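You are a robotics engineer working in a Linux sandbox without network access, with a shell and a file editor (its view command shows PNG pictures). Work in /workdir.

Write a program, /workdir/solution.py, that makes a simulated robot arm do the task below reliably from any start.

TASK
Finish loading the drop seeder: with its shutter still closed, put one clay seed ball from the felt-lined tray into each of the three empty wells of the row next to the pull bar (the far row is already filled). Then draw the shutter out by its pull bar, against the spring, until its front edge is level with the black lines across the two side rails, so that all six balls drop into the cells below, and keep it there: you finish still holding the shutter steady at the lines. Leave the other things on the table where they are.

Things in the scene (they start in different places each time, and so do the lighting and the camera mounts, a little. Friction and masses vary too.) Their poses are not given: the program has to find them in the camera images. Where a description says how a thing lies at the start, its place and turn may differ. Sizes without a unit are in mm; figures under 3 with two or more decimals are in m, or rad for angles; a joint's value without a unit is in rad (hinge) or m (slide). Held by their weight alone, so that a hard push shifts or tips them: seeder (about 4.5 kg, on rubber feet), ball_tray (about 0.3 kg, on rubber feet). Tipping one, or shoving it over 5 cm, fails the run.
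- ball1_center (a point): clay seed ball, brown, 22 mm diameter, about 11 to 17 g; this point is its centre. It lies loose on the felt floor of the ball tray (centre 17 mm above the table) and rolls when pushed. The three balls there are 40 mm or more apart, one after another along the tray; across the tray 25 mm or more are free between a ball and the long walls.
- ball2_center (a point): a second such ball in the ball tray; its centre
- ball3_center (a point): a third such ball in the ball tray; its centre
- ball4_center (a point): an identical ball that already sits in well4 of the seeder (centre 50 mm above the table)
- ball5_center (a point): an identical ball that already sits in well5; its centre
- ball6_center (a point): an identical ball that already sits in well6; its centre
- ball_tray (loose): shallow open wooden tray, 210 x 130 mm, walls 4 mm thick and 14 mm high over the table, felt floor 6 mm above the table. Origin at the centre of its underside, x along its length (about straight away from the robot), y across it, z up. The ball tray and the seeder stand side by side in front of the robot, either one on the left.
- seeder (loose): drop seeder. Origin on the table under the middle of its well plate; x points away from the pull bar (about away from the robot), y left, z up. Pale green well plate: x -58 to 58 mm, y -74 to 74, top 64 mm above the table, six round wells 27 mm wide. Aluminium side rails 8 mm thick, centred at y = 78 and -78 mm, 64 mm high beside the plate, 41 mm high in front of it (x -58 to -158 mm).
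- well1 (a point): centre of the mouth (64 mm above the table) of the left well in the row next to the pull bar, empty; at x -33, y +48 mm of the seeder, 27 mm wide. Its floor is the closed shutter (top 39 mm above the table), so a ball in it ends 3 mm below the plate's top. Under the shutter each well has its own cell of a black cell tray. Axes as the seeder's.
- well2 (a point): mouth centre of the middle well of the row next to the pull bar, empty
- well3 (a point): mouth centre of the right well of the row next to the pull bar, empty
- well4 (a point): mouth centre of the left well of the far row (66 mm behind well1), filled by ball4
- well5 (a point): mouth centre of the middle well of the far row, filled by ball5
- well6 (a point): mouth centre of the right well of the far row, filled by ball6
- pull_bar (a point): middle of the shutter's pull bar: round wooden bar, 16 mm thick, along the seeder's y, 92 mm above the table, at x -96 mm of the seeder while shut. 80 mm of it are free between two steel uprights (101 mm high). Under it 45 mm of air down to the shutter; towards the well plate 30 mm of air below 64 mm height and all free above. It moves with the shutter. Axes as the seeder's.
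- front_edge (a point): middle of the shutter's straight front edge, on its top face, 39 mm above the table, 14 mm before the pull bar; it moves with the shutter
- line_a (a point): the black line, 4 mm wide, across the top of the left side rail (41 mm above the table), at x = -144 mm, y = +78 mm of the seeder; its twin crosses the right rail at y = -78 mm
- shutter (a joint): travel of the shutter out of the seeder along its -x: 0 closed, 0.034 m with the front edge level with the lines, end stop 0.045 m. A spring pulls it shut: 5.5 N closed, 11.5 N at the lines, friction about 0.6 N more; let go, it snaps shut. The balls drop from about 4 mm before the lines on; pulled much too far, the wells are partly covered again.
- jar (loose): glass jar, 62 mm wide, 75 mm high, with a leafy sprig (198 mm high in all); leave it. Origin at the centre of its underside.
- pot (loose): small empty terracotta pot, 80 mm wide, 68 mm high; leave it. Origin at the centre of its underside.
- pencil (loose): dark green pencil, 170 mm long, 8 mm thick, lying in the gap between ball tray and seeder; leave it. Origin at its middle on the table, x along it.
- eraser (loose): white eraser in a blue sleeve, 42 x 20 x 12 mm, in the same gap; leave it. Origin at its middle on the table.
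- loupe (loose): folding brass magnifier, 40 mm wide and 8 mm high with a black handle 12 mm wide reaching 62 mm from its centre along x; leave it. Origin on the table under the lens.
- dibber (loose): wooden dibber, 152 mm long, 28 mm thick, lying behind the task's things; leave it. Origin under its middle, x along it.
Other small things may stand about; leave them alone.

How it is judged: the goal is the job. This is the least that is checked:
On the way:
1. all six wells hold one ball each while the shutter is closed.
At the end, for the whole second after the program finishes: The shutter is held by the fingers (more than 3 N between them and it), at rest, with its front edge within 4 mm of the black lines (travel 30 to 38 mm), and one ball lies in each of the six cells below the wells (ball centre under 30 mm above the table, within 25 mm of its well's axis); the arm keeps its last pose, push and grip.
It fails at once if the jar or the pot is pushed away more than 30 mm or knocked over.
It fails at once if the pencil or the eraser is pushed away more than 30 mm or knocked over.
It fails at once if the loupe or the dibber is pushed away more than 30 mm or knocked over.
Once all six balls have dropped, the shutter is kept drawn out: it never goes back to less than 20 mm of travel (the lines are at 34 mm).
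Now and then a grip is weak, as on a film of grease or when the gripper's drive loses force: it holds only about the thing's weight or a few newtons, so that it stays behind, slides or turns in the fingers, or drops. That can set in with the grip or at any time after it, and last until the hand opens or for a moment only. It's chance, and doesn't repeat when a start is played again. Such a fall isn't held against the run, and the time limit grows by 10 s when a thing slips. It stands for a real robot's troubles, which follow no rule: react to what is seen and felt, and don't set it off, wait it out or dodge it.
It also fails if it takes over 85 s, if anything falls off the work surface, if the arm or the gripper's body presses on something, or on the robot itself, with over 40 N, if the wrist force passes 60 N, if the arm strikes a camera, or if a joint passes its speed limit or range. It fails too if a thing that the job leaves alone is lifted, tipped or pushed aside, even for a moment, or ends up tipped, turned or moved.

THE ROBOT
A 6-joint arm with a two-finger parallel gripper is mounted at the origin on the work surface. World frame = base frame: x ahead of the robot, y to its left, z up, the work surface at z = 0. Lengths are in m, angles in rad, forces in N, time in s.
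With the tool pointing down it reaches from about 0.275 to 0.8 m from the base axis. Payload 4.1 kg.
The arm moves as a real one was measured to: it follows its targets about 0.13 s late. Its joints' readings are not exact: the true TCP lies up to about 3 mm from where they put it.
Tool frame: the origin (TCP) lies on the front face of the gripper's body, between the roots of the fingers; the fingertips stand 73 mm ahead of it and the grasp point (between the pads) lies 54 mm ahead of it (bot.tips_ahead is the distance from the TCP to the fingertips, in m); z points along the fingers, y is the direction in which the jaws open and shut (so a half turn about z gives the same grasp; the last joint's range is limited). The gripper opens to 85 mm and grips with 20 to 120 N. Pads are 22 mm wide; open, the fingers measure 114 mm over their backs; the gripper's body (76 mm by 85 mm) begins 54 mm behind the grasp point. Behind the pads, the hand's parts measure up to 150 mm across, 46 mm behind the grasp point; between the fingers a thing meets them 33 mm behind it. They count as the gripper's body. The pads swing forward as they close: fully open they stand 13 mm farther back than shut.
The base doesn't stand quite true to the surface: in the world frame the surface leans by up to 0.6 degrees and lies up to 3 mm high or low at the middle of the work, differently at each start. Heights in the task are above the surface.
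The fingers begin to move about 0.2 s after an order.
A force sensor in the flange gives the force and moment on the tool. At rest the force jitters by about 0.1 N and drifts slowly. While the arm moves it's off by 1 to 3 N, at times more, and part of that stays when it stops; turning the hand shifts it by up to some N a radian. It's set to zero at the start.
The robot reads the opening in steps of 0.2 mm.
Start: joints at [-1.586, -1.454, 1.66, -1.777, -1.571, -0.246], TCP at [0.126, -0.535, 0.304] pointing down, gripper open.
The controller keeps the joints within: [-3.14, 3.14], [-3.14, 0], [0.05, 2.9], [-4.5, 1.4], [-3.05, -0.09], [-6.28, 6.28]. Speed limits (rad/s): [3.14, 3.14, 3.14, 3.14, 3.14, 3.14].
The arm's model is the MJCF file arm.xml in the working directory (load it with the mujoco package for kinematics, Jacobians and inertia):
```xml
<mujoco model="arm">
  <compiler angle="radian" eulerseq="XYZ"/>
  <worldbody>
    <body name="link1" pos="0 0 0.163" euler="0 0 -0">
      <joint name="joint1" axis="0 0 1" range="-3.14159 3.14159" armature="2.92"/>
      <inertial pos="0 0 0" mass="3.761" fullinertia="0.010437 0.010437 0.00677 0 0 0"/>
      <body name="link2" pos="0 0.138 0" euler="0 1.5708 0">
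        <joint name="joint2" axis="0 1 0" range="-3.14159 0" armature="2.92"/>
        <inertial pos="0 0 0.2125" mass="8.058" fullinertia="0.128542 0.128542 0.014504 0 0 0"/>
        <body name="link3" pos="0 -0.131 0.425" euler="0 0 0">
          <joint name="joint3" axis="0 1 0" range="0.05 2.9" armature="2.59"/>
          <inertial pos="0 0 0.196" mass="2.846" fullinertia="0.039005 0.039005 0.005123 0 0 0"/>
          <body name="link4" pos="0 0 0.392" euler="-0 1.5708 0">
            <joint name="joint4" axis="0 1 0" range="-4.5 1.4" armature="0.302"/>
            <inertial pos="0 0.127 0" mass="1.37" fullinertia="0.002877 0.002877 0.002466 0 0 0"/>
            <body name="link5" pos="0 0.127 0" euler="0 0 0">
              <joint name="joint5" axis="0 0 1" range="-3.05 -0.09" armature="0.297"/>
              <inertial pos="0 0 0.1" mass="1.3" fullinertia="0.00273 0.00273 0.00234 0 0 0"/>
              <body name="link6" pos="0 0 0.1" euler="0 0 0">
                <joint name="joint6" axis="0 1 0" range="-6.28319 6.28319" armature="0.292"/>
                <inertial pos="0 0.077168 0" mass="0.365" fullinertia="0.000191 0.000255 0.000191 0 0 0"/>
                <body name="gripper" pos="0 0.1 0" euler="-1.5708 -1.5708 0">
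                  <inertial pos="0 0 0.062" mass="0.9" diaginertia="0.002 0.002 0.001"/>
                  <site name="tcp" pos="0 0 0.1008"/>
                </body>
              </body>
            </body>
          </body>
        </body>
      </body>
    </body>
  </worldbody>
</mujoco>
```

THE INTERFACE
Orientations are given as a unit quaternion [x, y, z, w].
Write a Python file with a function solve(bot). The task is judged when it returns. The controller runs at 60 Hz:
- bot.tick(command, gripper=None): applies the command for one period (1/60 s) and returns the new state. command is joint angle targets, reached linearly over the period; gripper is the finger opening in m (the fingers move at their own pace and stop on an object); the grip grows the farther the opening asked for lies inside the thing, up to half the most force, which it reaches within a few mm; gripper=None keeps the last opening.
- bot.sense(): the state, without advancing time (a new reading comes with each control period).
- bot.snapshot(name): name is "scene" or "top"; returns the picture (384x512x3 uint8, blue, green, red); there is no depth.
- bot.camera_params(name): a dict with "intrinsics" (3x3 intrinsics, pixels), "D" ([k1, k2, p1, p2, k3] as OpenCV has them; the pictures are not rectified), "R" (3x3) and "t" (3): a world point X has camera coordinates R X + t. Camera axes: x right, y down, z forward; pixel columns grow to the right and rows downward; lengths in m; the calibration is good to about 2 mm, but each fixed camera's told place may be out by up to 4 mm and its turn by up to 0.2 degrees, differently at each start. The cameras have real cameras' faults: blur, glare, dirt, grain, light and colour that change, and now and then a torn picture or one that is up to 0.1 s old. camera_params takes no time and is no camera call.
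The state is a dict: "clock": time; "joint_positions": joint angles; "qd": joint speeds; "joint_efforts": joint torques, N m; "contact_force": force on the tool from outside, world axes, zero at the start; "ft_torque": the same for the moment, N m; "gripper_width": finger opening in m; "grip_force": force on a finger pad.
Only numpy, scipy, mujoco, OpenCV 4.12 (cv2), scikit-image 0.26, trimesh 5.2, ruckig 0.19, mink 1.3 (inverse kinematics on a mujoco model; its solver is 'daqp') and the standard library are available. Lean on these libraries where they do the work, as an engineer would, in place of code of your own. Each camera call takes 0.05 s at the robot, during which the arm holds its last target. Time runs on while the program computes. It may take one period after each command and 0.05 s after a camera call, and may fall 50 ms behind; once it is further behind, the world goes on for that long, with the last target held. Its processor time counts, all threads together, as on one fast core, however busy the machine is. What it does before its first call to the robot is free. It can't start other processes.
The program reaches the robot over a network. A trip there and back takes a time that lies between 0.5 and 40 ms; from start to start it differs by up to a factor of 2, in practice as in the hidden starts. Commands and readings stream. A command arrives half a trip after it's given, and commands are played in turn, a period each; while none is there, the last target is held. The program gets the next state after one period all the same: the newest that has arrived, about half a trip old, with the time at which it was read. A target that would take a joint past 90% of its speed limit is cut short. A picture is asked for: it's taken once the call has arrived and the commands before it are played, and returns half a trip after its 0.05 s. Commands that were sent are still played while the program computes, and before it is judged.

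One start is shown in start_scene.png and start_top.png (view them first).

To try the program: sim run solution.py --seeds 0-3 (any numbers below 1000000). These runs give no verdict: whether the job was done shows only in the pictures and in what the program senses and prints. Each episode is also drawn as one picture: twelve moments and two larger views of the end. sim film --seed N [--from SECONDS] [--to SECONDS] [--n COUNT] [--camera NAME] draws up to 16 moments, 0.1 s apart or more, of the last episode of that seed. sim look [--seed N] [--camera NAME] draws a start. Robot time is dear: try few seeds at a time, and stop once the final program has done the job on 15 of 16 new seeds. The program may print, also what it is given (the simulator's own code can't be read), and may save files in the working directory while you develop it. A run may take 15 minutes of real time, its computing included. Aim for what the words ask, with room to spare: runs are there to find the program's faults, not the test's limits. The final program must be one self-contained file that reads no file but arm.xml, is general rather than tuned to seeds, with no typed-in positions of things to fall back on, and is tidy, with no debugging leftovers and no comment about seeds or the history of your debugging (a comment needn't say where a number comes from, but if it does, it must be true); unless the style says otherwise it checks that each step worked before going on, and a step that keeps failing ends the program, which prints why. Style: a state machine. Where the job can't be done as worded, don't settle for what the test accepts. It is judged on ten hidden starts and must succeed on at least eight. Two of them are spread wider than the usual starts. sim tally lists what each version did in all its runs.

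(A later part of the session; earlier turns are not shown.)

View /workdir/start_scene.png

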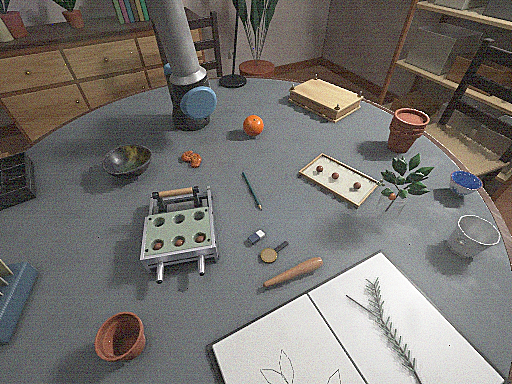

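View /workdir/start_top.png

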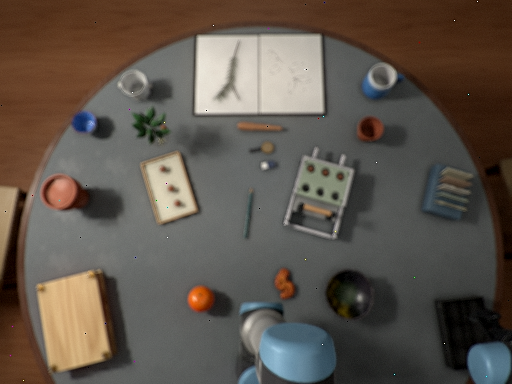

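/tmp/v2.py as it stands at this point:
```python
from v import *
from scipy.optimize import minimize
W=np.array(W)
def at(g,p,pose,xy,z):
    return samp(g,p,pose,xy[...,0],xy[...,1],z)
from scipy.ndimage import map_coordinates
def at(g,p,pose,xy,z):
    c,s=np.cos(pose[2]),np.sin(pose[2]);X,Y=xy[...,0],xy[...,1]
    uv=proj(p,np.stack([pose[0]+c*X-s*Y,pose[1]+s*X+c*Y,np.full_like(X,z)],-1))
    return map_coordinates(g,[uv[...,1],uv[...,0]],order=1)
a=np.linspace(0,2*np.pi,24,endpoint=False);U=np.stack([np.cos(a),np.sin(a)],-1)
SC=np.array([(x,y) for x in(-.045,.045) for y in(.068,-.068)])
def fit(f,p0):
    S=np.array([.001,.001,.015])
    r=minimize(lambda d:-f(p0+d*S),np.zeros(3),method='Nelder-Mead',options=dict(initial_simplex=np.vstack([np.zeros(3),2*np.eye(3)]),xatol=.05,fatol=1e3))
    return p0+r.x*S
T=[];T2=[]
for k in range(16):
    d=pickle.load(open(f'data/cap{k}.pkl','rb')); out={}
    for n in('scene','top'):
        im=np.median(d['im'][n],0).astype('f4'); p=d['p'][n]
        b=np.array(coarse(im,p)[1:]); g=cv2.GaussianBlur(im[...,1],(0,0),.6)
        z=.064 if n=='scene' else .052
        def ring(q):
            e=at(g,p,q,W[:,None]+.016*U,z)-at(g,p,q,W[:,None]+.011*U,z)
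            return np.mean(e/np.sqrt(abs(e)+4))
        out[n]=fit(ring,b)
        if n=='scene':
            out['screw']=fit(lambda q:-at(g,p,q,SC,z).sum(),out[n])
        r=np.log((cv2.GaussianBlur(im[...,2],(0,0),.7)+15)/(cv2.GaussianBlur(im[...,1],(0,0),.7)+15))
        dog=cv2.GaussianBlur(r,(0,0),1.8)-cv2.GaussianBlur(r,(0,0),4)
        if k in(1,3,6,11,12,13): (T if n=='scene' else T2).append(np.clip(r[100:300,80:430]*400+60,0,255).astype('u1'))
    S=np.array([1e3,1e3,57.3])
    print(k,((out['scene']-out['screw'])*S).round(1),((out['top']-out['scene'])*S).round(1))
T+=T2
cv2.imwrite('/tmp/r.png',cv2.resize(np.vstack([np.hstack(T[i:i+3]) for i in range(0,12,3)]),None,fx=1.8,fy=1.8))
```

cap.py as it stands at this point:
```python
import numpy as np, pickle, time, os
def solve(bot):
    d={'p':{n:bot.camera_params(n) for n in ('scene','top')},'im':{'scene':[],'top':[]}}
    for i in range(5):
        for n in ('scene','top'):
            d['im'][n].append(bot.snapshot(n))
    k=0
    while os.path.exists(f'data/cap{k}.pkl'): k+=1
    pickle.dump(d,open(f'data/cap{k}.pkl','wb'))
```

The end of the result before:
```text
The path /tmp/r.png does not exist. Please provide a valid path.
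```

```bash
cd /workdir; echo $PYTHONPATH; python /tmp/v2.py
```

View /tmp/r.png

```text
0 [ 3.1  0.5 -0.3] [-3.8  8.2  0.3]
1 [2.2 0.6 0.6] [15.7  0.2 -0.1]
2 [ 1.7 -0.4 -0.2] [ 8.9  2.7 -0.3]
3 [ 2.2  1.5 -0.4] [-1.9  1.1 -0.4]
4 [ 1.9  2.  -0.2] [ 0.3 -4.9 -0.2]
5 [ 2.8  0.3 -0.4] [10.   2.3 -0. ]
6 [-0.4  0.6 -0.5] [ 1.6  0.7 -0.1]
7 [1.7 1.2 0.4] [ 7.  -3.8 -0.4]
8 [ 1.8  1.4 -0.1] [ 9.3 -0.1  0.5]
9 [ 2.5 -0.   0.3] [-4.5  5.9  0.1]
10 [1.4 0.2 0.2] [ 1.7 -0.7  0.2]
11 [ 2.9 -0.4  0.3] [-3.1  7.8  0.3]
12 [ 2.7  1.  -0.3] [2.8 1.8 0.4]
13 [ 2.2  1.3 -0.2] [9.1 0.9 0.2]
14 [ 2.8  2.2 -0.2] [ 0.8 -1.3  0.1]
15 [ 3.5 -0.7  0.6] [-1.   7.7 -0.3]
```

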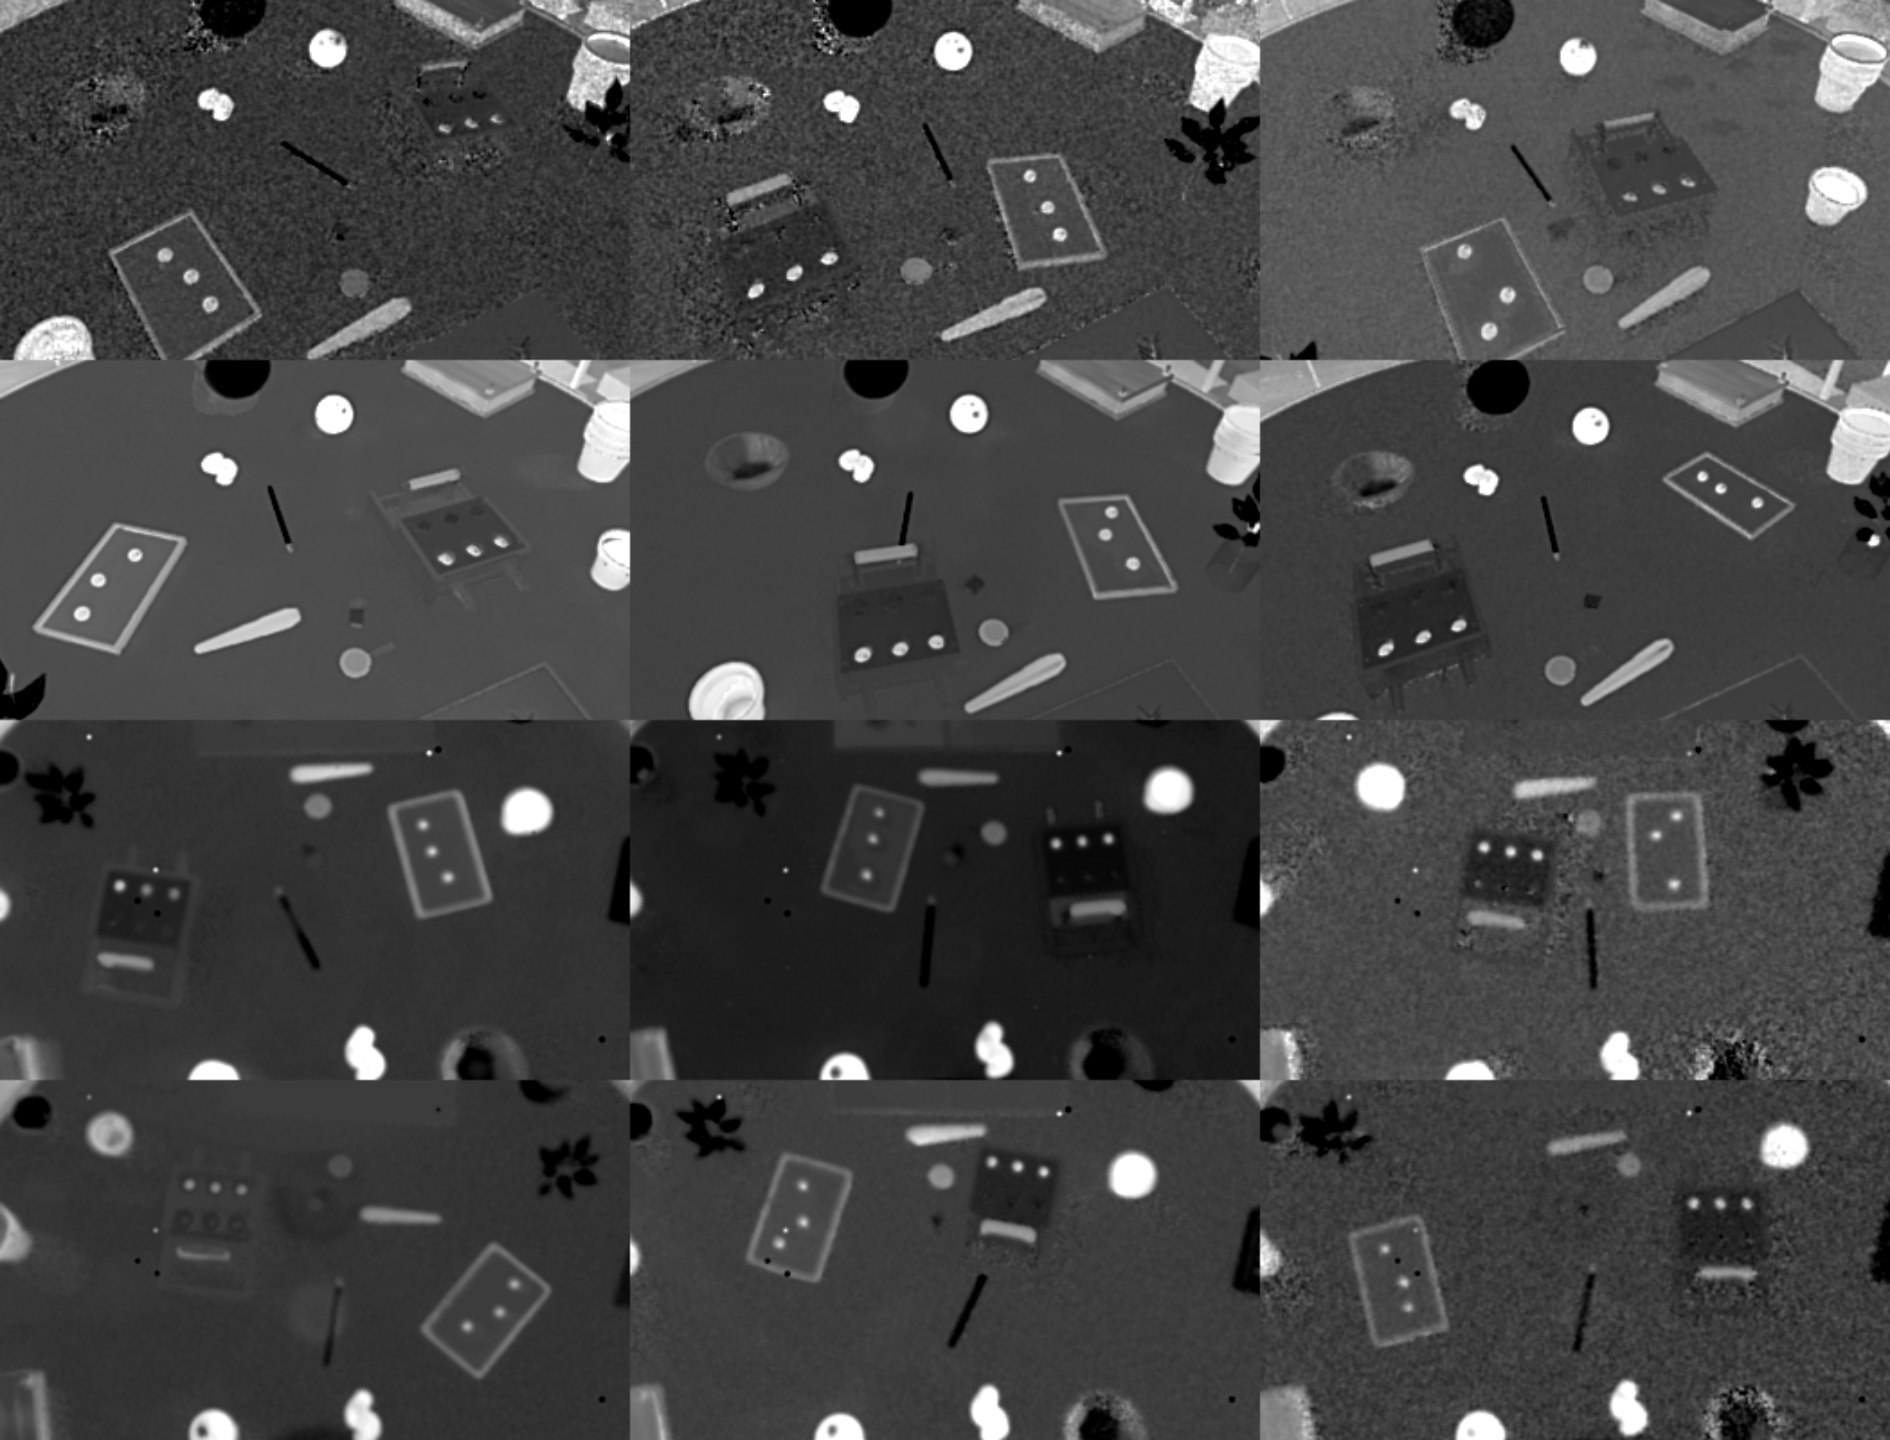

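```bash
cd /workdir; cat > solution.py <<'E'
"""Load three seed balls into the drop seeder, then draw its shutter to the lines and hold it.

Two fixed cameras find the seeder, the tray and the balls. Heights and the place of the pull bar
are then found by touch, and each ball is lined up with its well by sight. The job runs as a
state machine (class Job). Lengths are in m, angles in rad, forces in N.
"""
from collections import Counter, deque
from dataclasses import dataclass

import cv2
import mink
import mujoco
import numpy as np
import ruckig
from scipy.ndimage import map_coordinates, maximum_filter
from scipy.optimize import minimize

DT = 1 / 60
UP = np.array([0.0, 0.0, 1.0])

# Sizes from the task: heights above the table, places in the thing's own frame.
BALL_R = 0.011
FELT_Z = 0.006
TRAY_WALL_Z = 0.014
TRAY_HALF = np.array([0.105, 0.065])
TRAY_WALL = 0.004
PLATE_Z = 0.064
PLATE_HALF = np.array([0.058, 0.074])
WELL_R = 0.0135
WELLS = np.array([(x, y) for x in (-0.033, 0.033) for y in (0.048, 0.0, -0.048)])
WELL_BALL_Z = 0.050
BAR_X, BAR_Z, BAR_R = -0.096, 0.092, 0.008
TRAVEL = 0.034

# How the hand works.
PARK = np.array([0.31, 0.0, 0.17])  # fingertips here leave both cameras a free view
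CRUISE_Z = 0.15                     # fingertip height that clears the seeder
HIGH_Z = 0.24                       # fingertip height that clears the sprig
BALL_OPEN, BALL_GRIP, BALL_RELEASE = 0.046, 0.014, 0.034
BAR_OPEN, BAR_GRIP = 0.044, 0.006
HEIGHT_DOUBT = 0.011                # of a surface that has not been touched yet
TOUCH_FORCE = 3.0
TOUCH_SPEED = 0.012


class GiveUp(Exception):
    """The job cannot go on; the message says why."""


# ---------------------------------------------------------------- geometry

def heading(angle):
    return np.array([np.cos(angle), np.sin(angle)])


def circle(count):
    return heading(np.linspace(0, 2 * np.pi, count, endpoint=False)).T


def grid(xs, ys):
    return np.stack(np.meshgrid(xs, ys, indexing="ij"), -1)


def at_height(xy, z):
    xy = np.asarray(xy, float)
    return np.concatenate([xy, np.full(xy.shape[:-1] + (1,), z)], -1)


def box_distance(xy, half):
    """Signed distance of points from a rectangle about the origin."""
    d = np.abs(xy) - half
    return np.linalg.norm(np.maximum(d, 0), axis=-1) + np.minimum(d.max(-1), 0)


@dataclass
class Frame:
    """A place and a turn on the table."""
    xy: np.ndarray
    yaw: float

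    @property
    def axes(self):
        return np.array([heading(self.yaw), heading(self.yaw + np.pi / 2)])

    def world(self, local):
        return self.xy + np.asarray(local) @ self.axes

    def local(self, world):
        return (np.asarray(world) - self.xy) @ self.axes.T


# ---------------------------------------------------------------- vision

def blur(image, sigma):
    return cv2.GaussianBlur(image, (0, 0), sigma)


def pixel_values(image, uv):
    return map_coordinates(image, [uv[..., 1], uv[..., 0]], order=1, mode="nearest")


class View:
    """A steady picture from one camera, with that camera's geometry."""

    def __init__(self, bot, name, frames=3):
        params = bot.camera_params(name)
        self.K, self.D, self.R, self.t = (np.asarray(params[k], float) for k in ("intrinsics", "D", "R", "t"))
        self.eye = -self.R.T @ self.t
        # The median over frames removes grain and torn pictures.
        image = np.median(np.array([bot.snapshot(name) for _ in range(frames)]), axis=0).astype(np.float32)
        self.image = image
        self.green = blur(image[..., 1], 0.6)
        # Redness shows clay and wood, and hardly changes with shadow or exposure.
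        smooth = blur(cv2.medianBlur(image, 3), 0.5) + 15
        self.red = np.log(smooth[..., 2] / smooth[..., 1])

    def project(self, points):
        cam = points @ self.R.T + self.t
        x, y = cam[..., 0] / cam[..., 2], cam[..., 1] / cam[..., 2]
        k1, k2, p1, p2, k3 = self.D
        r2 = x * x + y * y
        radial = 1 + r2 * (k1 + r2 * (k2 + r2 * k3))
        u = x * radial + 2 * p1 * x * y + p2 * (r2 + 2 * x * x)
        v = y * radial + 2 * p2 * x * y + p1 * (r2 + 2 * y * y)
        return np.stack([u, v], -1) * np.diag(self.K)[:2] + self.K[:2, 2]

    def on_plane(self, uv, z):
        """Where the ray through a pixel meets the height z."""
        ray = self.R.T @ np.append(cv2.undistortPoints(np.array([[uv]], float), self.K, self.D), 1)
        return (self.eye + ray * (z - self.eye[2]) / ray[2])[:2]

    def sample(self, image, xy, z):
        return pixel_values(image, self.project(at_height(xy, z)))

    def ball_pixels(self, point):
        """Radius of a ball's image."""
        return BALL_R * self.K[0, 0] / (self.R[2] @ point + self.t[2])


def fuse(sightings, z, z_doubt=0.0025):
    """The place that best fits [(view, xy seen at height z)], the height itself being in doubt."""
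    normal = np.outer(UP, UP) / z_doubt ** 2
    moment = normal @ (UP * z)
    for view, xy in sightings:
        point = at_height(xy, z)
        ray = (point - view.eye) / np.linalg.norm(point - view.eye)
        weight = (np.eye(3) - np.outer(ray, ray)) / 0.003 ** 2
        normal, moment = normal + weight, moment + weight @ point
    return np.linalg.solve(normal, moment)[:2]


def search(view, image, z, template, reach, around=None):
    """Best match of template(local xy) -> (values, mask) lying at height z: (score, Frame)."""
    step = 0.004
    if around is None:
        table = grid(np.arange(0.2, 0.92, step), np.arange(-0.58, 0.58, step))
    else:
        span = np.arange(-reach - 0.03, reach + 0.03, step)
        table = around + grid(span, span)
    flat = view.sample(image, table, z)
    n = round(reach / step)
    patch = grid(np.arange(-n, n + 1), np.arange(-n, n + 1)) * step
    best = (-1.0, None)
    for yaw in np.radians(np.arange(-84, 85, 6)):
        values, mask = (a.astype(np.float32) for a in template(Frame(np.zeros(2), yaw).local(patch)))
        scores = cv2.matchTemplate(flat, values, cv2.TM_CCOEFF_NORMED, mask=mask)
        scores[~(np.abs(scores) <= 1)] = 0
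        i, j = np.unravel_index(scores.argmax(), scores.shape)
        if scores[i, j] > best[0]:
            best = (float(scores[i, j]), Frame(table[i + n, j + n], yaw))
    return best


def refine(frame, merit):
    """The frame nearby with the highest merit."""
    def moved(d):
        return Frame(frame.xy + 0.001 * d[:2], frame.yaw + 0.015 * d[2])
    options = {"initial_simplex": np.vstack([np.zeros(3), 2 * np.eye(3)]), "xatol": 0.05, "fatol": np.inf}
    return moved(minimize(lambda d: -merit(moved(d)), np.zeros(3), method="Nelder-Mead", options=options).x)


def plate_template(xy):
    to_well = np.linalg.norm(xy[..., None, :] - WELLS, axis=-1).min(-1)
    return np.clip((to_well - WELL_R) / 0.008 + 0.6, 0, 1), box_distance(xy, PLATE_HALF) < -0.002


def tray_template(xy):
    to_rim = box_distance(xy, TRAY_HALF - TRAY_WALL / 2)
    return np.exp(-0.5 * (to_rim / 0.004) ** 2), np.abs(to_rim) < 0.018


def fit_wells(view, frame, z):
    """Fit the six round edges between the dark wells and the pale plate."""
    rings = WELLS[:, None] + np.array([WELL_R + 0.0025, WELL_R - 0.0025])[:, None, None, None] * circle(24)

    def merit(f):
        outer, inner = view.sample(view.green, f.world(rings), z)
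        return np.mean((outer - inner) / np.sqrt(np.abs(outer - inner) + 4))
    return refine(frame, merit)


def fit_rim(view, frame):
    """Fit the tray's wooden rim."""
    xy = grid(np.arange(-0.124, 0.125, 0.004), np.arange(-0.084, 0.085, 0.004))
    values, mask = tray_template(xy)
    return refine(frame, lambda f: np.corrcoef(values[mask], view.sample(view.red, f.world(xy[mask]), 0.012))[0, 1])


def find_in_both(views, what, image, z, template, reach):
    """{camera: Frame} for the cameras that show a thing clearly, at one and the same place."""
    for first, second in (("top", "scene"), ("scene", "top")):
        score, frame = search(views[first], image(views[first]), z, template, reach)
        if score > 0.6:
            score, other = search(views[second], image(views[second]), z, template, reach, frame.xy)
            agrees = score > 0.45 and abs(other.yaw - frame.yaw) < 0.22
            return {first: frame, second: other} if agrees else {first: frame}
    raise GiveUp(f"neither camera shows the {what}")


def fuse_frames(views, frames, z):
    return Frame(fuse([(views[name], f.xy) for name, f in frames.items()], z),
                 float(np.mean([f.yaw for f in frames.values()])))


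def red_spots(red, least=0.06):
    """[(pixel, strength)] of the red spots of about a ball's size that stand free of other red."""
    core = blur(red, 1.5)
    response = blur(red, 2.0) - blur(red, 4.5)
    rows, cols = np.nonzero((response == maximum_filter(response, 7)) & (response > least / 3))
    peaks = np.stack([cols, rows], -1).astype(float)
    around = pixel_values(core, peaks[:, None] + 8.5 * circle(16))
    strengths = core[rows, cols] - np.sort(around, axis=1)[:, -3]
    return [(spot_centre(red, peak), s) for peak, s in zip(peaks, strengths) if s > least]


def spot_centre(red, peak, radius=6.5):
    """Centre of the area of a spot that is more than half as red as its core."""
    offsets = grid(np.arange(-7, 7.1, 0.5), np.arange(-7, 7.1, 0.5)).reshape(-1, 2)
    offsets = offsets[np.linalg.norm(offsets, axis=1) < radius]
    for _ in range(2):
        values = pixel_values(red, peak + offsets)
        low, high = np.percentile(values, [20, 92])
        weights = np.clip((values - low) / (high - low + 1e-6) * 2.5 - 0.6, 0, 1) + 1e-9
        peak = peak + weights @ offsets / weights.sum()
    return peak


@dataclass
class Ball:
    xy: np.ndarray
    floor: float  # height above the table of what it lies on
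    strength: float


class Table:
    """What the cameras tell about the seeder, the tray and the balls."""

    def __init__(self, views):
        self.first = views
        self.seeder_in = find_in_both(views, "seeder", lambda v: v.green, PLATE_Z, plate_template, 0.092)
        for name, frame in self.seeder_in.items():
            # From above, the dark of a well lies half way down; from the side, its mouth shows.
            self.seeder_in[name] = fit_wells(views[name], frame, PLATE_Z if name == "scene" else WELL_BALL_Z + 0.002)
        self.seeder = fuse_frames(views, self.seeder_in, PLATE_Z)
        found = find_in_both(views, "ball tray", lambda v: v.red, 0.012, tray_template, 0.14)
        self.tray_in = {name: fit_rim(views[name], frame) for name, frame in found.items()}
        self.tray = fuse_frames(views, self.tray_in, 0.012)
        self.backdrop = {name: self.without_tray_balls(name) for name in views}
        self.full_well = {name: np.median(self.well_redness(name, views[name])[3:]) for name in self.seeder_in}

    def without_tray_balls(self, name):
        """The first redness picture with the tray's floor wiped clean."""
        view, frame = self.first[name], self.tray_in.get(name, self.tray)
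        corners = np.array([(1, 1), (1, -1), (-1, -1), (-1, 1)]) * (TRAY_HALF - 0.011)
        mask = np.zeros(view.red.shape, np.uint8)
        cv2.fillConvexPoly(mask, view.project(at_height(frame.world(corners), 0.012)).round().astype(np.int32), 1)
        return np.where(mask, np.median(view.red[mask > 0]), view.red)

    def well_redness(self, name, view):
        frame = self.seeder_in[name]
        inside = view.sample(view.red, frame.world(WELLS[:, None] + 0.003 * circle(6)), WELL_BALL_Z + 0.005)
        around = view.sample(view.red, frame.world(WELLS[:, None] + 0.021 * circle(12)), PLATE_Z)
        return inside.mean(1) - np.median(around, axis=1)

    def well_fill(self, views):
        """For each well: about 1 with a ball in it, about 0 without."""
        return np.mean([self.well_redness(name, views[name]) / self.full_well[name]
                        for name in self.seeder_in if name in views], axis=0)

    def bias(self, name, xy):
        """How far a camera's reading near xy lies from the joint estimate."""
        pairs = [(seen[name].xy - joint.xy, 1 / (np.sum((xy - joint.xy) ** 2) + 1e-4))
                 for seen, joint in ((self.seeder_in, self.seeder), (self.tray_in, self.tray)) if name in seen]
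        return sum(b * w for b, w in pairs) / sum(w for _, w in pairs) if pairs else np.zeros(2)

    def floor_at(self, xy):
        if box_distance(self.seeder.local(xy), PLATE_HALF + 0.008) < 0:
            return PLATE_Z
        return FELT_Z if box_distance(self.tray.local(xy), TRAY_HALF) < 0 else 0.0

    def sightings(self, name, view):
        """The balls, apart from those in wells, that one camera may be showing."""
        fresh = np.minimum(view.red - self.backdrop[name], view.red - np.median(view.red[120:260, 150:360]) + 0.15)
        balls = []
        for uv, strength in red_spots(fresh):
            def place(z):
                xy = view.on_plane(uv, z)
                return xy - self.bias(name, xy)
            if np.linalg.norm(self.seeder.local(place(WELL_BALL_Z + 0.003)) - WELLS, axis=1).min() < 0.009:
                continue
            for floor in (PLATE_Z, FELT_Z, 0.0):
                xy = place(floor + BALL_R)
                if self.floor_at(xy) == floor:
                    if 0.28 < np.linalg.norm(xy) < 0.8 and xy[0] > 0.1:
                        balls.append(Ball(xy, floor, strength))
                    break
        return balls

    def loose_balls(self, views):
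        """The balls outside the wells, the surest first."""
        top, scene = (self.sightings(name, views[name]) for name in ("top", "scene"))
        sure, doubtful = [], []
        for a in sorted(top, key=lambda ball: -ball.strength):
            gaps = [np.linalg.norm(a.xy - b.xy) for b in scene]
            if gaps and min(gaps) < 0.012:
                b = scene.pop(int(np.argmin(gaps)))
                sure.append(Ball((a.xy + b.xy) / 2, a.floor, a.strength + b.strength))
            else:
                doubtful.append(a)
        doubtful = [b for b in doubtful + scene if b.strength > 0.12]
        return sure + sorted(doubtful, key=lambda b: (b.floor != FELT_Z, -b.strength))

    def plan_grasp(self, ball, others):
        """(xy, jaw direction) that leaves the open fingers the most room."""
        pads = grid(np.array([-1, 1])[:, None] * np.linspace(0.012, BALL_OPEN / 2 + 0.012, 5),
                    np.linspace(-0.011, 0.011, 5)).reshape(-1, 2)
        best = (-np.inf, None)
        for turn in np.radians(np.arange(-90, 90, 10)):
            frame = Frame(ball.xy, self.tray.yaw + np.pi / 2 + turn)
            points = frame.world(pads)
            room = [0.015, np.abs(box_distance(self.tray.local(points), TRAY_HALF - TRAY_WALL / 2)).min()]
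            room += [np.linalg.norm(points - b.xy, axis=1).min() - BALL_R for b in others]
            merit = min(room) - 0.001 * abs(turn)
            if merit > best[0]:
                best = (merit, frame)
        return best[1]


# ---------------------------------------------------------------- the arm

def tip_setback(width):
    """How far the fingertips stand behind their shut place: they swing on links about 57 mm long."""
    return 0.0572 - np.sqrt(0.0575 ** 2 - (width / 2 - 0.0055) ** 2)


class Arm:
    """Moves the downward-pointing hand. A pose is (x, y, z of the shut fingertips, jaw direction)."""

    def __init__(self, bot):
        self.bot = bot
        model = mujoco.MjModel.from_xml_path("arm.xml")
        self.wanted, self.actual = mink.Configuration(model), mink.Configuration(model)
        self.task = mink.FrameTask("tcp", "site", position_cost=1.0, orientation_cost=0.5)
        self.planner = ruckig.Ruckig(4, DT)
        self.plan, self.output = ruckig.InputParameter(4), ruckig.OutputParameter(4)
        self.plan.synchronization = ruckig.Synchronization.Phase
        self.state = bot.sense()
        self.opening = self.width
        self.wanted.update(np.array(self.state["joint_positions"]))
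        self.target = np.zeros(4)
        self.target = self.measured()
        self.home = self.target.copy()
        self.halt(self.target)

    @property
    def width(self):
        return self.state["gripper_width"]

    @property
    def force(self):
        return np.array(self.state["contact_force"])

    def measured(self):
        self.actual.update(np.array(self.state["joint_positions"]))
        tcp = self.actual.get_transform_frame_to_world("tcp", "site")
        axes = tcp.rotation().as_matrix()
        jaw = np.arctan2(axes[1, 1], axes[0, 1])
        jaw += 2 * np.pi * round((self.target[3] - jaw) / (2 * np.pi))
        return np.append(tcp.translation() + self.bot.tips_ahead * axes[:, 2], jaw)

    def tick(self):
        """Send the present target for one period."""
        jaw = np.append(heading(self.target[3]), 0)
        rotation = mink.SO3.from_matrix(np.column_stack([np.cross(jaw, -UP), jaw, -UP]))
        self.task.set_target(mink.SE3.from_rotation_and_translation(rotation, self.target[:3] + self.bot.tips_ahead * UP))
        for _ in range(2):
            self.wanted.integrate_inplace(mink.solve_ik(self.wanted, [self.task], DT, "daqp", damping=1e-6), DT)
        self.state = self.bot.tick(self.wanted.q, self.opening)

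    def wait(self, seconds):
        for _ in range(round(seconds / DT)):
            self.tick()

    def halt(self, pose):
        self.target = np.array(pose, float)
        self.plan.current_position = list(self.target)
        self.plan.current_velocity = self.plan.current_acceleration = [0.0] * 4

    def aim(self, point, jaw=None, speed=0.45, accel=1.5):
        """Set the goal that advance() heads for. Of two equal jaw directions the nearer is taken."""
        now = self.target[3]
        jaw = now if jaw is None else jaw + np.pi * round((now - jaw) / np.pi)
        if abs(jaw - self.home[3]) > 1.3 * np.pi:
            jaw -= np.pi * np.sign(jaw - self.home[3])
        self.plan.target_position = [*point, jaw]
        self.plan.max_velocity = [speed] * 3 + [1.4]
        self.plan.max_acceleration = [accel] * 3 + [5.0]
        self.plan.max_jerk = [10 * accel] * 3 + [50.0]

    def advance(self):
        """One period towards the goal; False once it is reached."""
        result = self.planner.update(self.plan, self.output)
        self.output.pass_to_input(self.plan)
        self.target = np.array(self.output.new_position)
        self.tick()
        return result == ruckig.Result.Working

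    def move(self, point, jaw=None, speed=0.45, accel=1.5, blend=0.0, unless=lambda: False):
        """Go to a point, or to within `blend` of it without stopping; False if `unless` cut it short."""
        self.aim(point, jaw, speed, accel)
        while self.advance() and np.linalg.norm(self.target[:3] - point) >= blend:
            if unless():
                return False
        return True

    def rise(self, z, **options):
        return self.move(at_height(self.plan.target_position[:2], z), **options)

    def settle(self):
        """Wait for the arm to catch up with its target."""
        for _ in range(36):
            self.tick()
            if np.abs(self.state["qd"]).max() < 0.006 and np.linalg.norm((self.measured() - self.target)[:3]) < 0.001:
                break

    def feel(self, goal, speed=TOUCH_SPEED, force=TOUCH_FORCE):
        """Creep towards a goal. Returns the point where something was met, or None."""
        self.settle()
        way = (goal - self.target[:3]) / np.linalg.norm(goal - self.target[:3])
        # The sensor drifts in motion, so a touch is a rise over the readings just before.
        before = deque([-self.force @ way] * 30, maxlen=30)
        self.aim(goal, speed=speed, accel=0.3)
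        lag = 12
        while lag:
            lag -= not self.advance()
            push = -self.force @ way
            if push - np.median(before) > force:
                met = self.measured()[:3]
                self.halt([*(met - 0.0005 * way), self.target[3]])
                self.aim(self.target[:3])
                return met
            before.append(push)
        return None

    def set_fingers(self, opening):
        """Order an opening and wait until the fingers have stopped."""
        self.opening = opening
        self.wait(0.25)
        widths = deque(maxlen=7)
        for _ in range(90):
            self.tick()
            widths.append(self.width)
            if len(widths) == widths.maxlen and np.ptp(widths) < 0.0003:
                break


# ---------------------------------------------------------------- the job

class Job:
    """The state machine: each state is a method that returns the next one, or None at the end."""

    def __init__(self, bot):
        self.bot = bot
        self.arm = Arm(bot)
        self.failures = Counter()
        self.table = None
        self.views = None
        self.lift = {}          # floor height above the table -> how much higher the arm felt it
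        self.ball = self.grasp = self.well = None
        self.ball_over_tips = None
        self.aim_error = np.zeros(2)
        self.bar_shut = self.bar_width = None

    def run(self):
        state = self.find_things
        while state:
            print(f"{self.arm.state['clock']:5.1f} s  {state.__name__}")
            state = state()

    def failed(self, why, allowed=3):
        print(f"         {why}")
        self.failures[why] += 1
        if self.failures[why] > allowed:
            raise GiveUp(f"{why}, {allowed + 1} times")

    def look(self, names=("scene", "top"), frames=3):
        self.views = {name: View(self.bot, name, frames) for name in names}
        return self.views

    def holds_ball(self):
        return abs(self.arm.width - 2 * BALL_R) < 0.004

    def ball_lost(self):
        return self.arm.width < 2 * BALL_R - 0.004

    def find_things(self):
        try:
            self.table = Table(self.look(frames=5))
        except GiveUp as problem:
            self.failed(str(problem), 2)
            return self.find_things
        return self.touch_plate

    def touch_plate(self):
        """Measure the height of the well plate, between its two rows."""
        arm, centre = self.arm, self.table.seeder.xy
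        arm.opening = 0.0
        jaw = self.table.seeder.yaw + np.pi / 2
        arm.move(at_height(centre, HIGH_Z), jaw, speed=0.6, blend=0.08)
        arm.move(at_height(centre, PLATE_Z + HEIGHT_DOUBT), jaw)
        met = arm.feel(at_height(centre, PLATE_Z - HEIGHT_DOUBT))
        arm.opening = BALL_OPEN
        arm.rise(CRUISE_Z, blend=0.03)
        if met is None:
            self.failed("the well plate is not where it was seen", 1)
            arm.rise(HIGH_Z)
            arm.move(arm.home[:3])
            arm.settle()
            return self.find_things
        self.lift[PLATE_Z] = met[2] - PLATE_Z
        return self.choose

    def survey(self):
        """Take the arm out of the cameras' way and look again."""
        self.arm.opening = BALL_OPEN
        self.arm.rise(CRUISE_Z, blend=0.04)
        self.arm.move(PARK)
        self.arm.wait(0.2)
        self.look()
        return self.choose

    def choose(self):
        """Pick the next ball and well, or go on to the shutter if all wells are full."""
        table = self.table
        fill = table.well_fill(self.views)
        empty = [i for i in range(len(WELLS)) if fill[i] < 0.5]
        balls = table.loose_balls(self.views)
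        print("         fill", fill.round(2), [(b.xy.round(4), b.floor, round(b.strength, 2)) for b in balls])
        if not empty:
            return self.grip_bar
        if not balls:
            self.failed("a well is empty but no loose ball is in sight")
            return self.survey
        # Wells nearest the scene camera go first, so that no ball lies behind the one being lined up.
        eye = self.views["scene"].eye[:2]
        self.well = min(empty, key=lambda i: np.linalg.norm(table.seeder.world(WELLS[i]) - eye))
        self.ball = balls[0]
        self.grasp = table.plan_grasp(self.ball, balls[1:])
        return self.pick

    def pick(self):
        """Straddle the ball, feel for the floor, and grip just above it."""
        arm, xy, floor = self.arm, self.grasp.xy, self.ball.floor
        known = floor in self.lift
        level = floor + self.lift.get(floor, 0.0) - tip_setback(BALL_OPEN)
        doubt = 0.004 if known else HEIGHT_DOUBT
        arm.move(at_height(xy, CRUISE_Z), self.grasp.yaw, blend=0.04)
        arm.move(at_height(xy, level + 0.03), self.grasp.yaw)
        met = arm.feel(at_height(xy, level + doubt), speed=0.05, force=5.0)
        if met is None:
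            met = arm.feel(at_height(xy, level - doubt))
        if met is None or met[2] > level + doubt:
            self.failed("the fingers did not get down beside the ball")
            return self.survey
        floor_z = met[2] + tip_setback(arm.width)
        self.lift[floor] = floor_z - floor
        print("         lift", self.lift)
        clearance = 0.003
        self.ball_over_tips = BALL_R - clearance
        arm.rise(floor_z + clearance, speed=0.05)
        arm.set_fingers(BALL_GRIP)
        print("         width", arm.width, arm.state["grip_force"])
        if not self.holds_ball():
            self.failed("the fingers shut without the ball")
            arm.set_fingers(BALL_OPEN)
            return self.survey
        return self.carry

    def carry(self):
        """Take the ball low over the table to just above its well."""
        arm, seeder = self.arm, self.table.seeder
        plate_z = PLATE_Z + self.lift[PLATE_Z]
        goal = seeder.world(WELLS[self.well]) + self.aim_error
        sight = goal - self.views["scene"].eye[:2]
        jaw = np.arctan2(sight[1], sight[0]) + np.pi / 2  # the ball shows between the fingers
        route = seeder.local(np.linspace(self.grasp.xy, goal, 50))
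        over_bar = box_distance(route - (BAR_X, 0), np.array([BAR_R, 0.055])).min() < 0.035
        z = plate_z + (0.058 if over_bar else 0.025)
        arrived = (arm.rise(z, blend=0.02, unless=self.ball_lost)
                   and arm.move(at_height(goal, z), jaw, speed=0.3, accel=1.0, blend=0.01, unless=self.ball_lost)
                   and arm.move(at_height(goal, plate_z + 0.010), jaw, unless=self.ball_lost))
        if not arrived:
            self.failed("the ball slipped out of the fingers", 5)
            return self.survey
        return self.line_up

    def line_up(self):
        """See the held ball and its well in one picture, where the camera's errors cancel."""
        arm, table = self.arm, self.table
        arm.settle()
        if "scene" not in table.seeder_in:
            return self.place
        view = View(self.bot, "scene")
        well = table.seeder_in["scene"].world(WELLS[self.well])
        z = arm.measured()[2] - self.lift[PLATE_Z] + self.ball_over_tips
        errors = [well - view.on_plane(uv, z) for uv, _ in red_spots(view.red)]
        error = min(errors, key=np.linalg.norm, default=None)
        print("         error", error, self.aim_error)
        if error is not None and np.linalg.norm(error) < 0.014:
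            self.aim_error = self.aim_error + error
        return self.place

    def place(self):
        """Lower the ball into the mouth of the well and let it go."""
        arm = self.arm
        goal = self.table.seeder.world(WELLS[self.well]) + self.aim_error
        plate_z = PLATE_Z + self.lift[PLATE_Z]
        arm.move(at_height(goal, plate_z + 0.007))
        met = arm.feel(at_height(goal, plate_z + 0.0015), speed=0.02)
        print("         met", met)
        arm.set_fingers(BALL_RELEASE)
        self.failures["placed"] += 1
        if self.failures["placed"] > 7:
            raise GiveUp("the balls do not stay in the wells")
        return self.survey

    def grip_bar(self):
        """Find the shut bar by touching it from the front, then grip it."""
        arm, seeder = self.arm, self.table.seeder
        inward = np.append(heading(seeder.yaw), 0)
        bar = at_height(seeder.world((BAR_X, 0)), BAR_Z + self.lift[PLATE_Z] - 0.015)
        arm.opening = BAR_OPEN
        arm.move(at_height(bar[:2], CRUISE_Z), seeder.yaw, blend=0.03)
        arm.move(bar + 0.03 * UP, seeder.yaw)
        blocked = arm.feel(bar, speed=0.05, force=5.0) is not None
        met = None if blocked else arm.feel(bar + (BAR_OPEN / 2 - BAR_R + 0.012) * inward)
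        if met is None:
            self.failed("the pull bar is not where it was seen")
            arm.rise(CRUISE_Z)
            return self.grip_bar
        self.bar_shut = bar + ((met - bar) @ inward - (arm.width / 2 - BAR_R)) * inward
        print("         bar offset", (self.bar_shut - bar) @ inward, arm.width)
        arm.move(self.bar_shut, speed=0.1)
        arm.settle()
        arm.set_fingers(BAR_GRIP)
        self.bar_width = arm.width
        print("         width", arm.width, arm.state["grip_force"], arm.force)
        if abs(arm.width - 2 * BAR_R) > 0.004:
            self.failed("the fingers did not shut on the pull bar")
            arm.set_fingers(BAR_OPEN)
            arm.rise(CRUISE_Z)
            return self.grip_bar
        return self.draw

    def draw(self):
        arm = self.arm
        inward = np.append(heading(self.table.seeder.yaw), 0)
        View(self.bot, "scene")
        arm.move(self.bar_shut - TRAVEL * inward, speed=0.03)
        arm.settle()
        arm.wait(0.5)
        print(self.table.well_fill(self.look(["scene"])), arm.force @ inward, arm.width)
        return None


def solve(bot):
    try:
        Job(bot).run()
    except GiveUp as problem:
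        print(f"Stopped: {problem}.")
E
cat > /tmp/off.py <<'E'
import sys,pickle,time,numpy as np,glob
sys.path.insert(0,'/workdir')
import solution as S
class B:
    def __init__(s,d): s.d=d; s.i=0
    def camera_params(s,n): return s.d['p'][n]
    def snapshot(s,n): s.i+=1; return s.d['im'][n][s.i%5]
if __name__=='__main__':
  for k in range(len(glob.glob('data/cap*'))):
    b=B(pickle.load(open(f'data/cap{k}.pkl','rb'))); t=time.process_time()
    v={n:S.View(b,n,5) for n in('scene','top')}; T=S.Table(v); t1=time.process_time()
    v={n:S.View(b,n,3) for n in('scene','top')}
    bs=T.loose_balls(v); t2=time.process_time()
    print(k,len(T.seeder_in),len(T.tray_in),'%.2f %.2f'%(t1-t,t2-t1),T.well_fill(v).round(2),[(round(float(x.strength),2),x.floor) for x in bs],[round(float(np.degrees(T.plan_grasp(x,[o for o in bs if o is not x]).yaw-T.tray.yaw))) for x in bs])
    print('   ',[[(T.tray.local(x.xy)*1e3).round(1).tolist() for x in sorted(T.sightings(n,v[n]),key=lambda x:T.tray.local(x.xy)[0])] for n in v])
E
python /tmp/off.py
```

```text
0 2 2 0.71 0.05 [0.02 0.05 0.   0.98 1.02 0.95] [(0.51, 0.006), (0.48, 0.006), (0.45, 0.006)] [10, 90, 90]
    [[[-54.5, 29.7], [-9.2, -1.1], [56.0, -12.8]], [[-49.9, 29.4], [-4.5, -1.5], [60.4, -12.3]]]
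1 2 2 0.71 0.08 [ 0.01  0.03 -0.02  1.22  1.02  0.99] [(0.51, 0.006), (0.52, 0.006), (0.53, 0.006)] [90, 90, 50]
    [[[-552.2, -336.4], [-492.4, -318.0], [-474.2, -248.2], [-360.1, 19.9], [-50.6, -3.2], [-39.1, -161.8], [2.6, 12.3], [10.4, -159.0], [10.5, -177.8], [56.0, 14.3]], [[-48.9, -1.6], [4.6, 13.8], [56.9, 16.2]]]
2 2 2 0.70 0.06 [-0.2   0.12  0.14  1.02  1.02  1.03] [(0.56, 0.006), (0.55, 0.006), (0.54, 0.006), (0.14, 0.0), (0.13, 0.0)] [90, 130, 90, 90, 90]
    [[[-61.5, -9.7], [6.6, -9.9], [61.6, 20.2], [104.5, -192.9]], [[-387.8, -175.8], [-367.2, -451.5], [-360.9, -107.2], [-360.1, -560.4], [-355.5, -559.1], [-346.3, -592.6], [-307.8, -511.5], [-299.0, -588.0], [-213.9, 492.9], [-79.3, 381.8], [-60.1, -9.2], [9.0, -8.8], [65.0, 20.0]]]
3 2 2 0.71 0.08 [ 0.21 -0.1  -0.04  1.01  0.98  0.99] [(0.48, 0.006), (0.45, 0.006), (0.49, 0.006)] [90, 90, 90]
    [[[-291.6, -841.2], [-264.9, -895.0], [-250.2, -838.6], [-236.7, -912.4], [-177.9, -872.0], [-170.1, -837.6], [-78.6, -390.9], [-59.1, -3.8], [-37.4, -475.8], [10.8, 4.7], [62.1, 7.7], [107.5, -468.6]], [[-54.6, -4.0], [14.4, 4.6], [66.0, 7.7]]]
4 2 2 0.71 0.05 [0.17 0.12 0.11 1.02 1.01 0.98] [(0.56, 0.006), (0.55, 0.006), (0.55, 0.006)] [90, 160, 90]
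    [[[-67.1, -19.9], [-38.8, 24.5], [25.6, -9.4]], [[-65.8, -21.5], [-37.0, 24.1], [27.7, -11.8]]]
5 2 2 0.70 0.04 [0.07 0.11 0.12 0.97 1.1  0.96] [(0.59, 0.006), (0.56, 0.006), (0.52, 0.006)] [90, 90, 140]
    [[[-61.5, -12.6], [7.0, -7.4], [58.2, 19.8]], [[-57.6, -10.3], [9.8, -5.8], [60.0, 20.4]]]
6 2 2 0.74 0.07 [ 0.14 -0.06  0.    1.05  1.02  1.04] [(0.51, 0.006), (0.52, 0.006), (0.51, 0.006)] [90, 50, 30]
    [[[-67.7, -11.0], [26.5, 16.6], [62.5, -23.7]], [[-525.8, -478.8], [-516.7, -481.9], [-503.3, -518.3], [-482.2, -125.9], [-461.1, -46.5], [-458.7, -497.3], [-447.2, -472.1], [-434.0, -146.8], [-394.9, -121.3], [-386.0, 666.4], [-370.5, -56.1], [-350.7, -133.8], [-65.4, -9.7], [28.3, 18.3], [64.6, -22.1]]]
7 2 2 0.70 0.05 [-0.01  0.    0.02  0.98  1.03  1.  ] [(0.51, 0.006), (0.52, 0.006), (0.51, 0.006)] [90, 140, 40]
    [[[-58.1, 6.4], [17.8, -16.3], [61.4, 24.4]], [[-54.9, 4.4], [19.6, -16.5], [63.4, 23.3]]]
8 2 2 0.74 0.06 [-0.03  0.05 -0.12  1.01  1.04  1.01] [(0.55, 0.006), (0.59, 0.006), (0.53, 0.006), (0.13, 0.0), (0.12, 0.0)] [90, 90, 90, 110, 110]
    [[[-63.9, -12.8], [-2.9, -0.1], [53.0, -10.4]], [[-639.9, -868.2], [-610.7, -833.5], [-607.4, -757.3], [-508.0, -438.2], [-417.2, -484.7], [-406.1, -407.5], [-395.6, 618.5], [-174.0, -313.6], [-62.1, -15.5], [-1.8, -1.3], [54.5, -13.2]]]
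9 2 2 0.70 0.05 [-0.09  0.12 -0.13  1.    0.99  1.09] [(0.59, 0.006), (0.58, 0.006), (0.58, 0.006)] [90, 50, 30]
    [[[-49.3, 21.7], [2.8, 13.0], [56.2, -16.9]], [[-46.1, 21.7], [6.0, 12.9], [59.4, -17.1]]]
10 2 2 0.73 0.05 [-0.04 -0.05  0.    1.01  1.08  0.96] [(0.54, 0.006), (0.57, 0.006), (0.55, 0.006), (0.13, 0.0)] [130, 90, 0, 90]
    [[[-56.9, 14.6], [4.1, -9.1], [55.3, 24.6], [81.1, -179.9]], [[-54.1, 14.2], [7.0, -9.5], [58.4, 23.6]]]
11 2 2 0.71 0.05 [-0.09 -0.11 -0.06  0.91  1.09  0.85] [(0.51, 0.006), (0.49, 0.006), (0.5, 0.006)] [90, 150, 90]
    [[[-50.2, 4.4], [8.3, -23.6], [66.4, -12.2], [227.7, -80.3]], [[-250.0, 442.5], [-48.7, 8.6], [10.3, -19.9], [68.8, -8.5]]]
12 2 2 0.76 0.05 [ 0.02 -0.02 -0.06  0.91  1.03  1.02] [(0.45, 0.006), (0.46, 0.006), (0.48, 0.006)] [90, 50, 90]
    [[[-62.7, 18.8], [-12.2, -10.2], [52.5, 12.2]], [[-187.1, -1061.4], [-176.1, -652.4], [-59.2, 19.1], [-9.6, -9.5], [56.2, 12.5]]]
13 2 2 0.78 0.07 [-0.03  0.1  -0.01  0.97  0.99  0.95] [(0.55, 0.006), (0.5, 0.006), (0.54, 0.006)] [90, 90, 90]
    [[[-55.7, -5.7], [-9.8, -7.0], [58.5, 12.5]], [[-643.5, -971.8], [-629.6, -929.5], [-622.9, -920.8], [-597.9, -809.9], [-593.4, -836.8], [-593.4, -891.9], [-554.7, -1002.4], [-460.2, -525.2], [-371.6, -519.8], [-349.1, -546.4], [-230.1, 513.8], [-161.5, 490.1], [-53.8, -8.2], [-7.6, -11.0], [31.3, -733.0], [61.8, 9.6]]]
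14 2 2 0.74 0.09 [ 0.13  0.07 -0.04  0.92  0.98  0.95] [(0.56, 0.006), (0.57, 0.006), (0.5, 0.006)] [90, 130, 140]
    [[[-700.2, -654.8], [-697.9, -623.0], [-661.1, -698.1], [-658.9, -648.4], [-645.2, -678.8], [-403.4, -456.0], [-254.5, -627.8], [-119.3, -630.6], [-54.2, -8.7], [8.5, -17.0], [58.6, -16.0]], [[-722.1, -639.3], [-50.2, -13.1], [12.0, -20.6], [62.8, -20.4]]]
15 2 2 0.76 0.05 [0.04 0.05 0.04 0.92 1.02 1.08] [(0.55, 0.006), (0.54, 0.006), (0.54, 0.006)] [90, 90, 90]
    [[[-56.4, 0.0], [4.6, 1.6], [59.8, 0.2]], [[-218.7, -415.7], [-53.9, 2.2], [7.9, 4.0], [63.6, 3.1]]]
```

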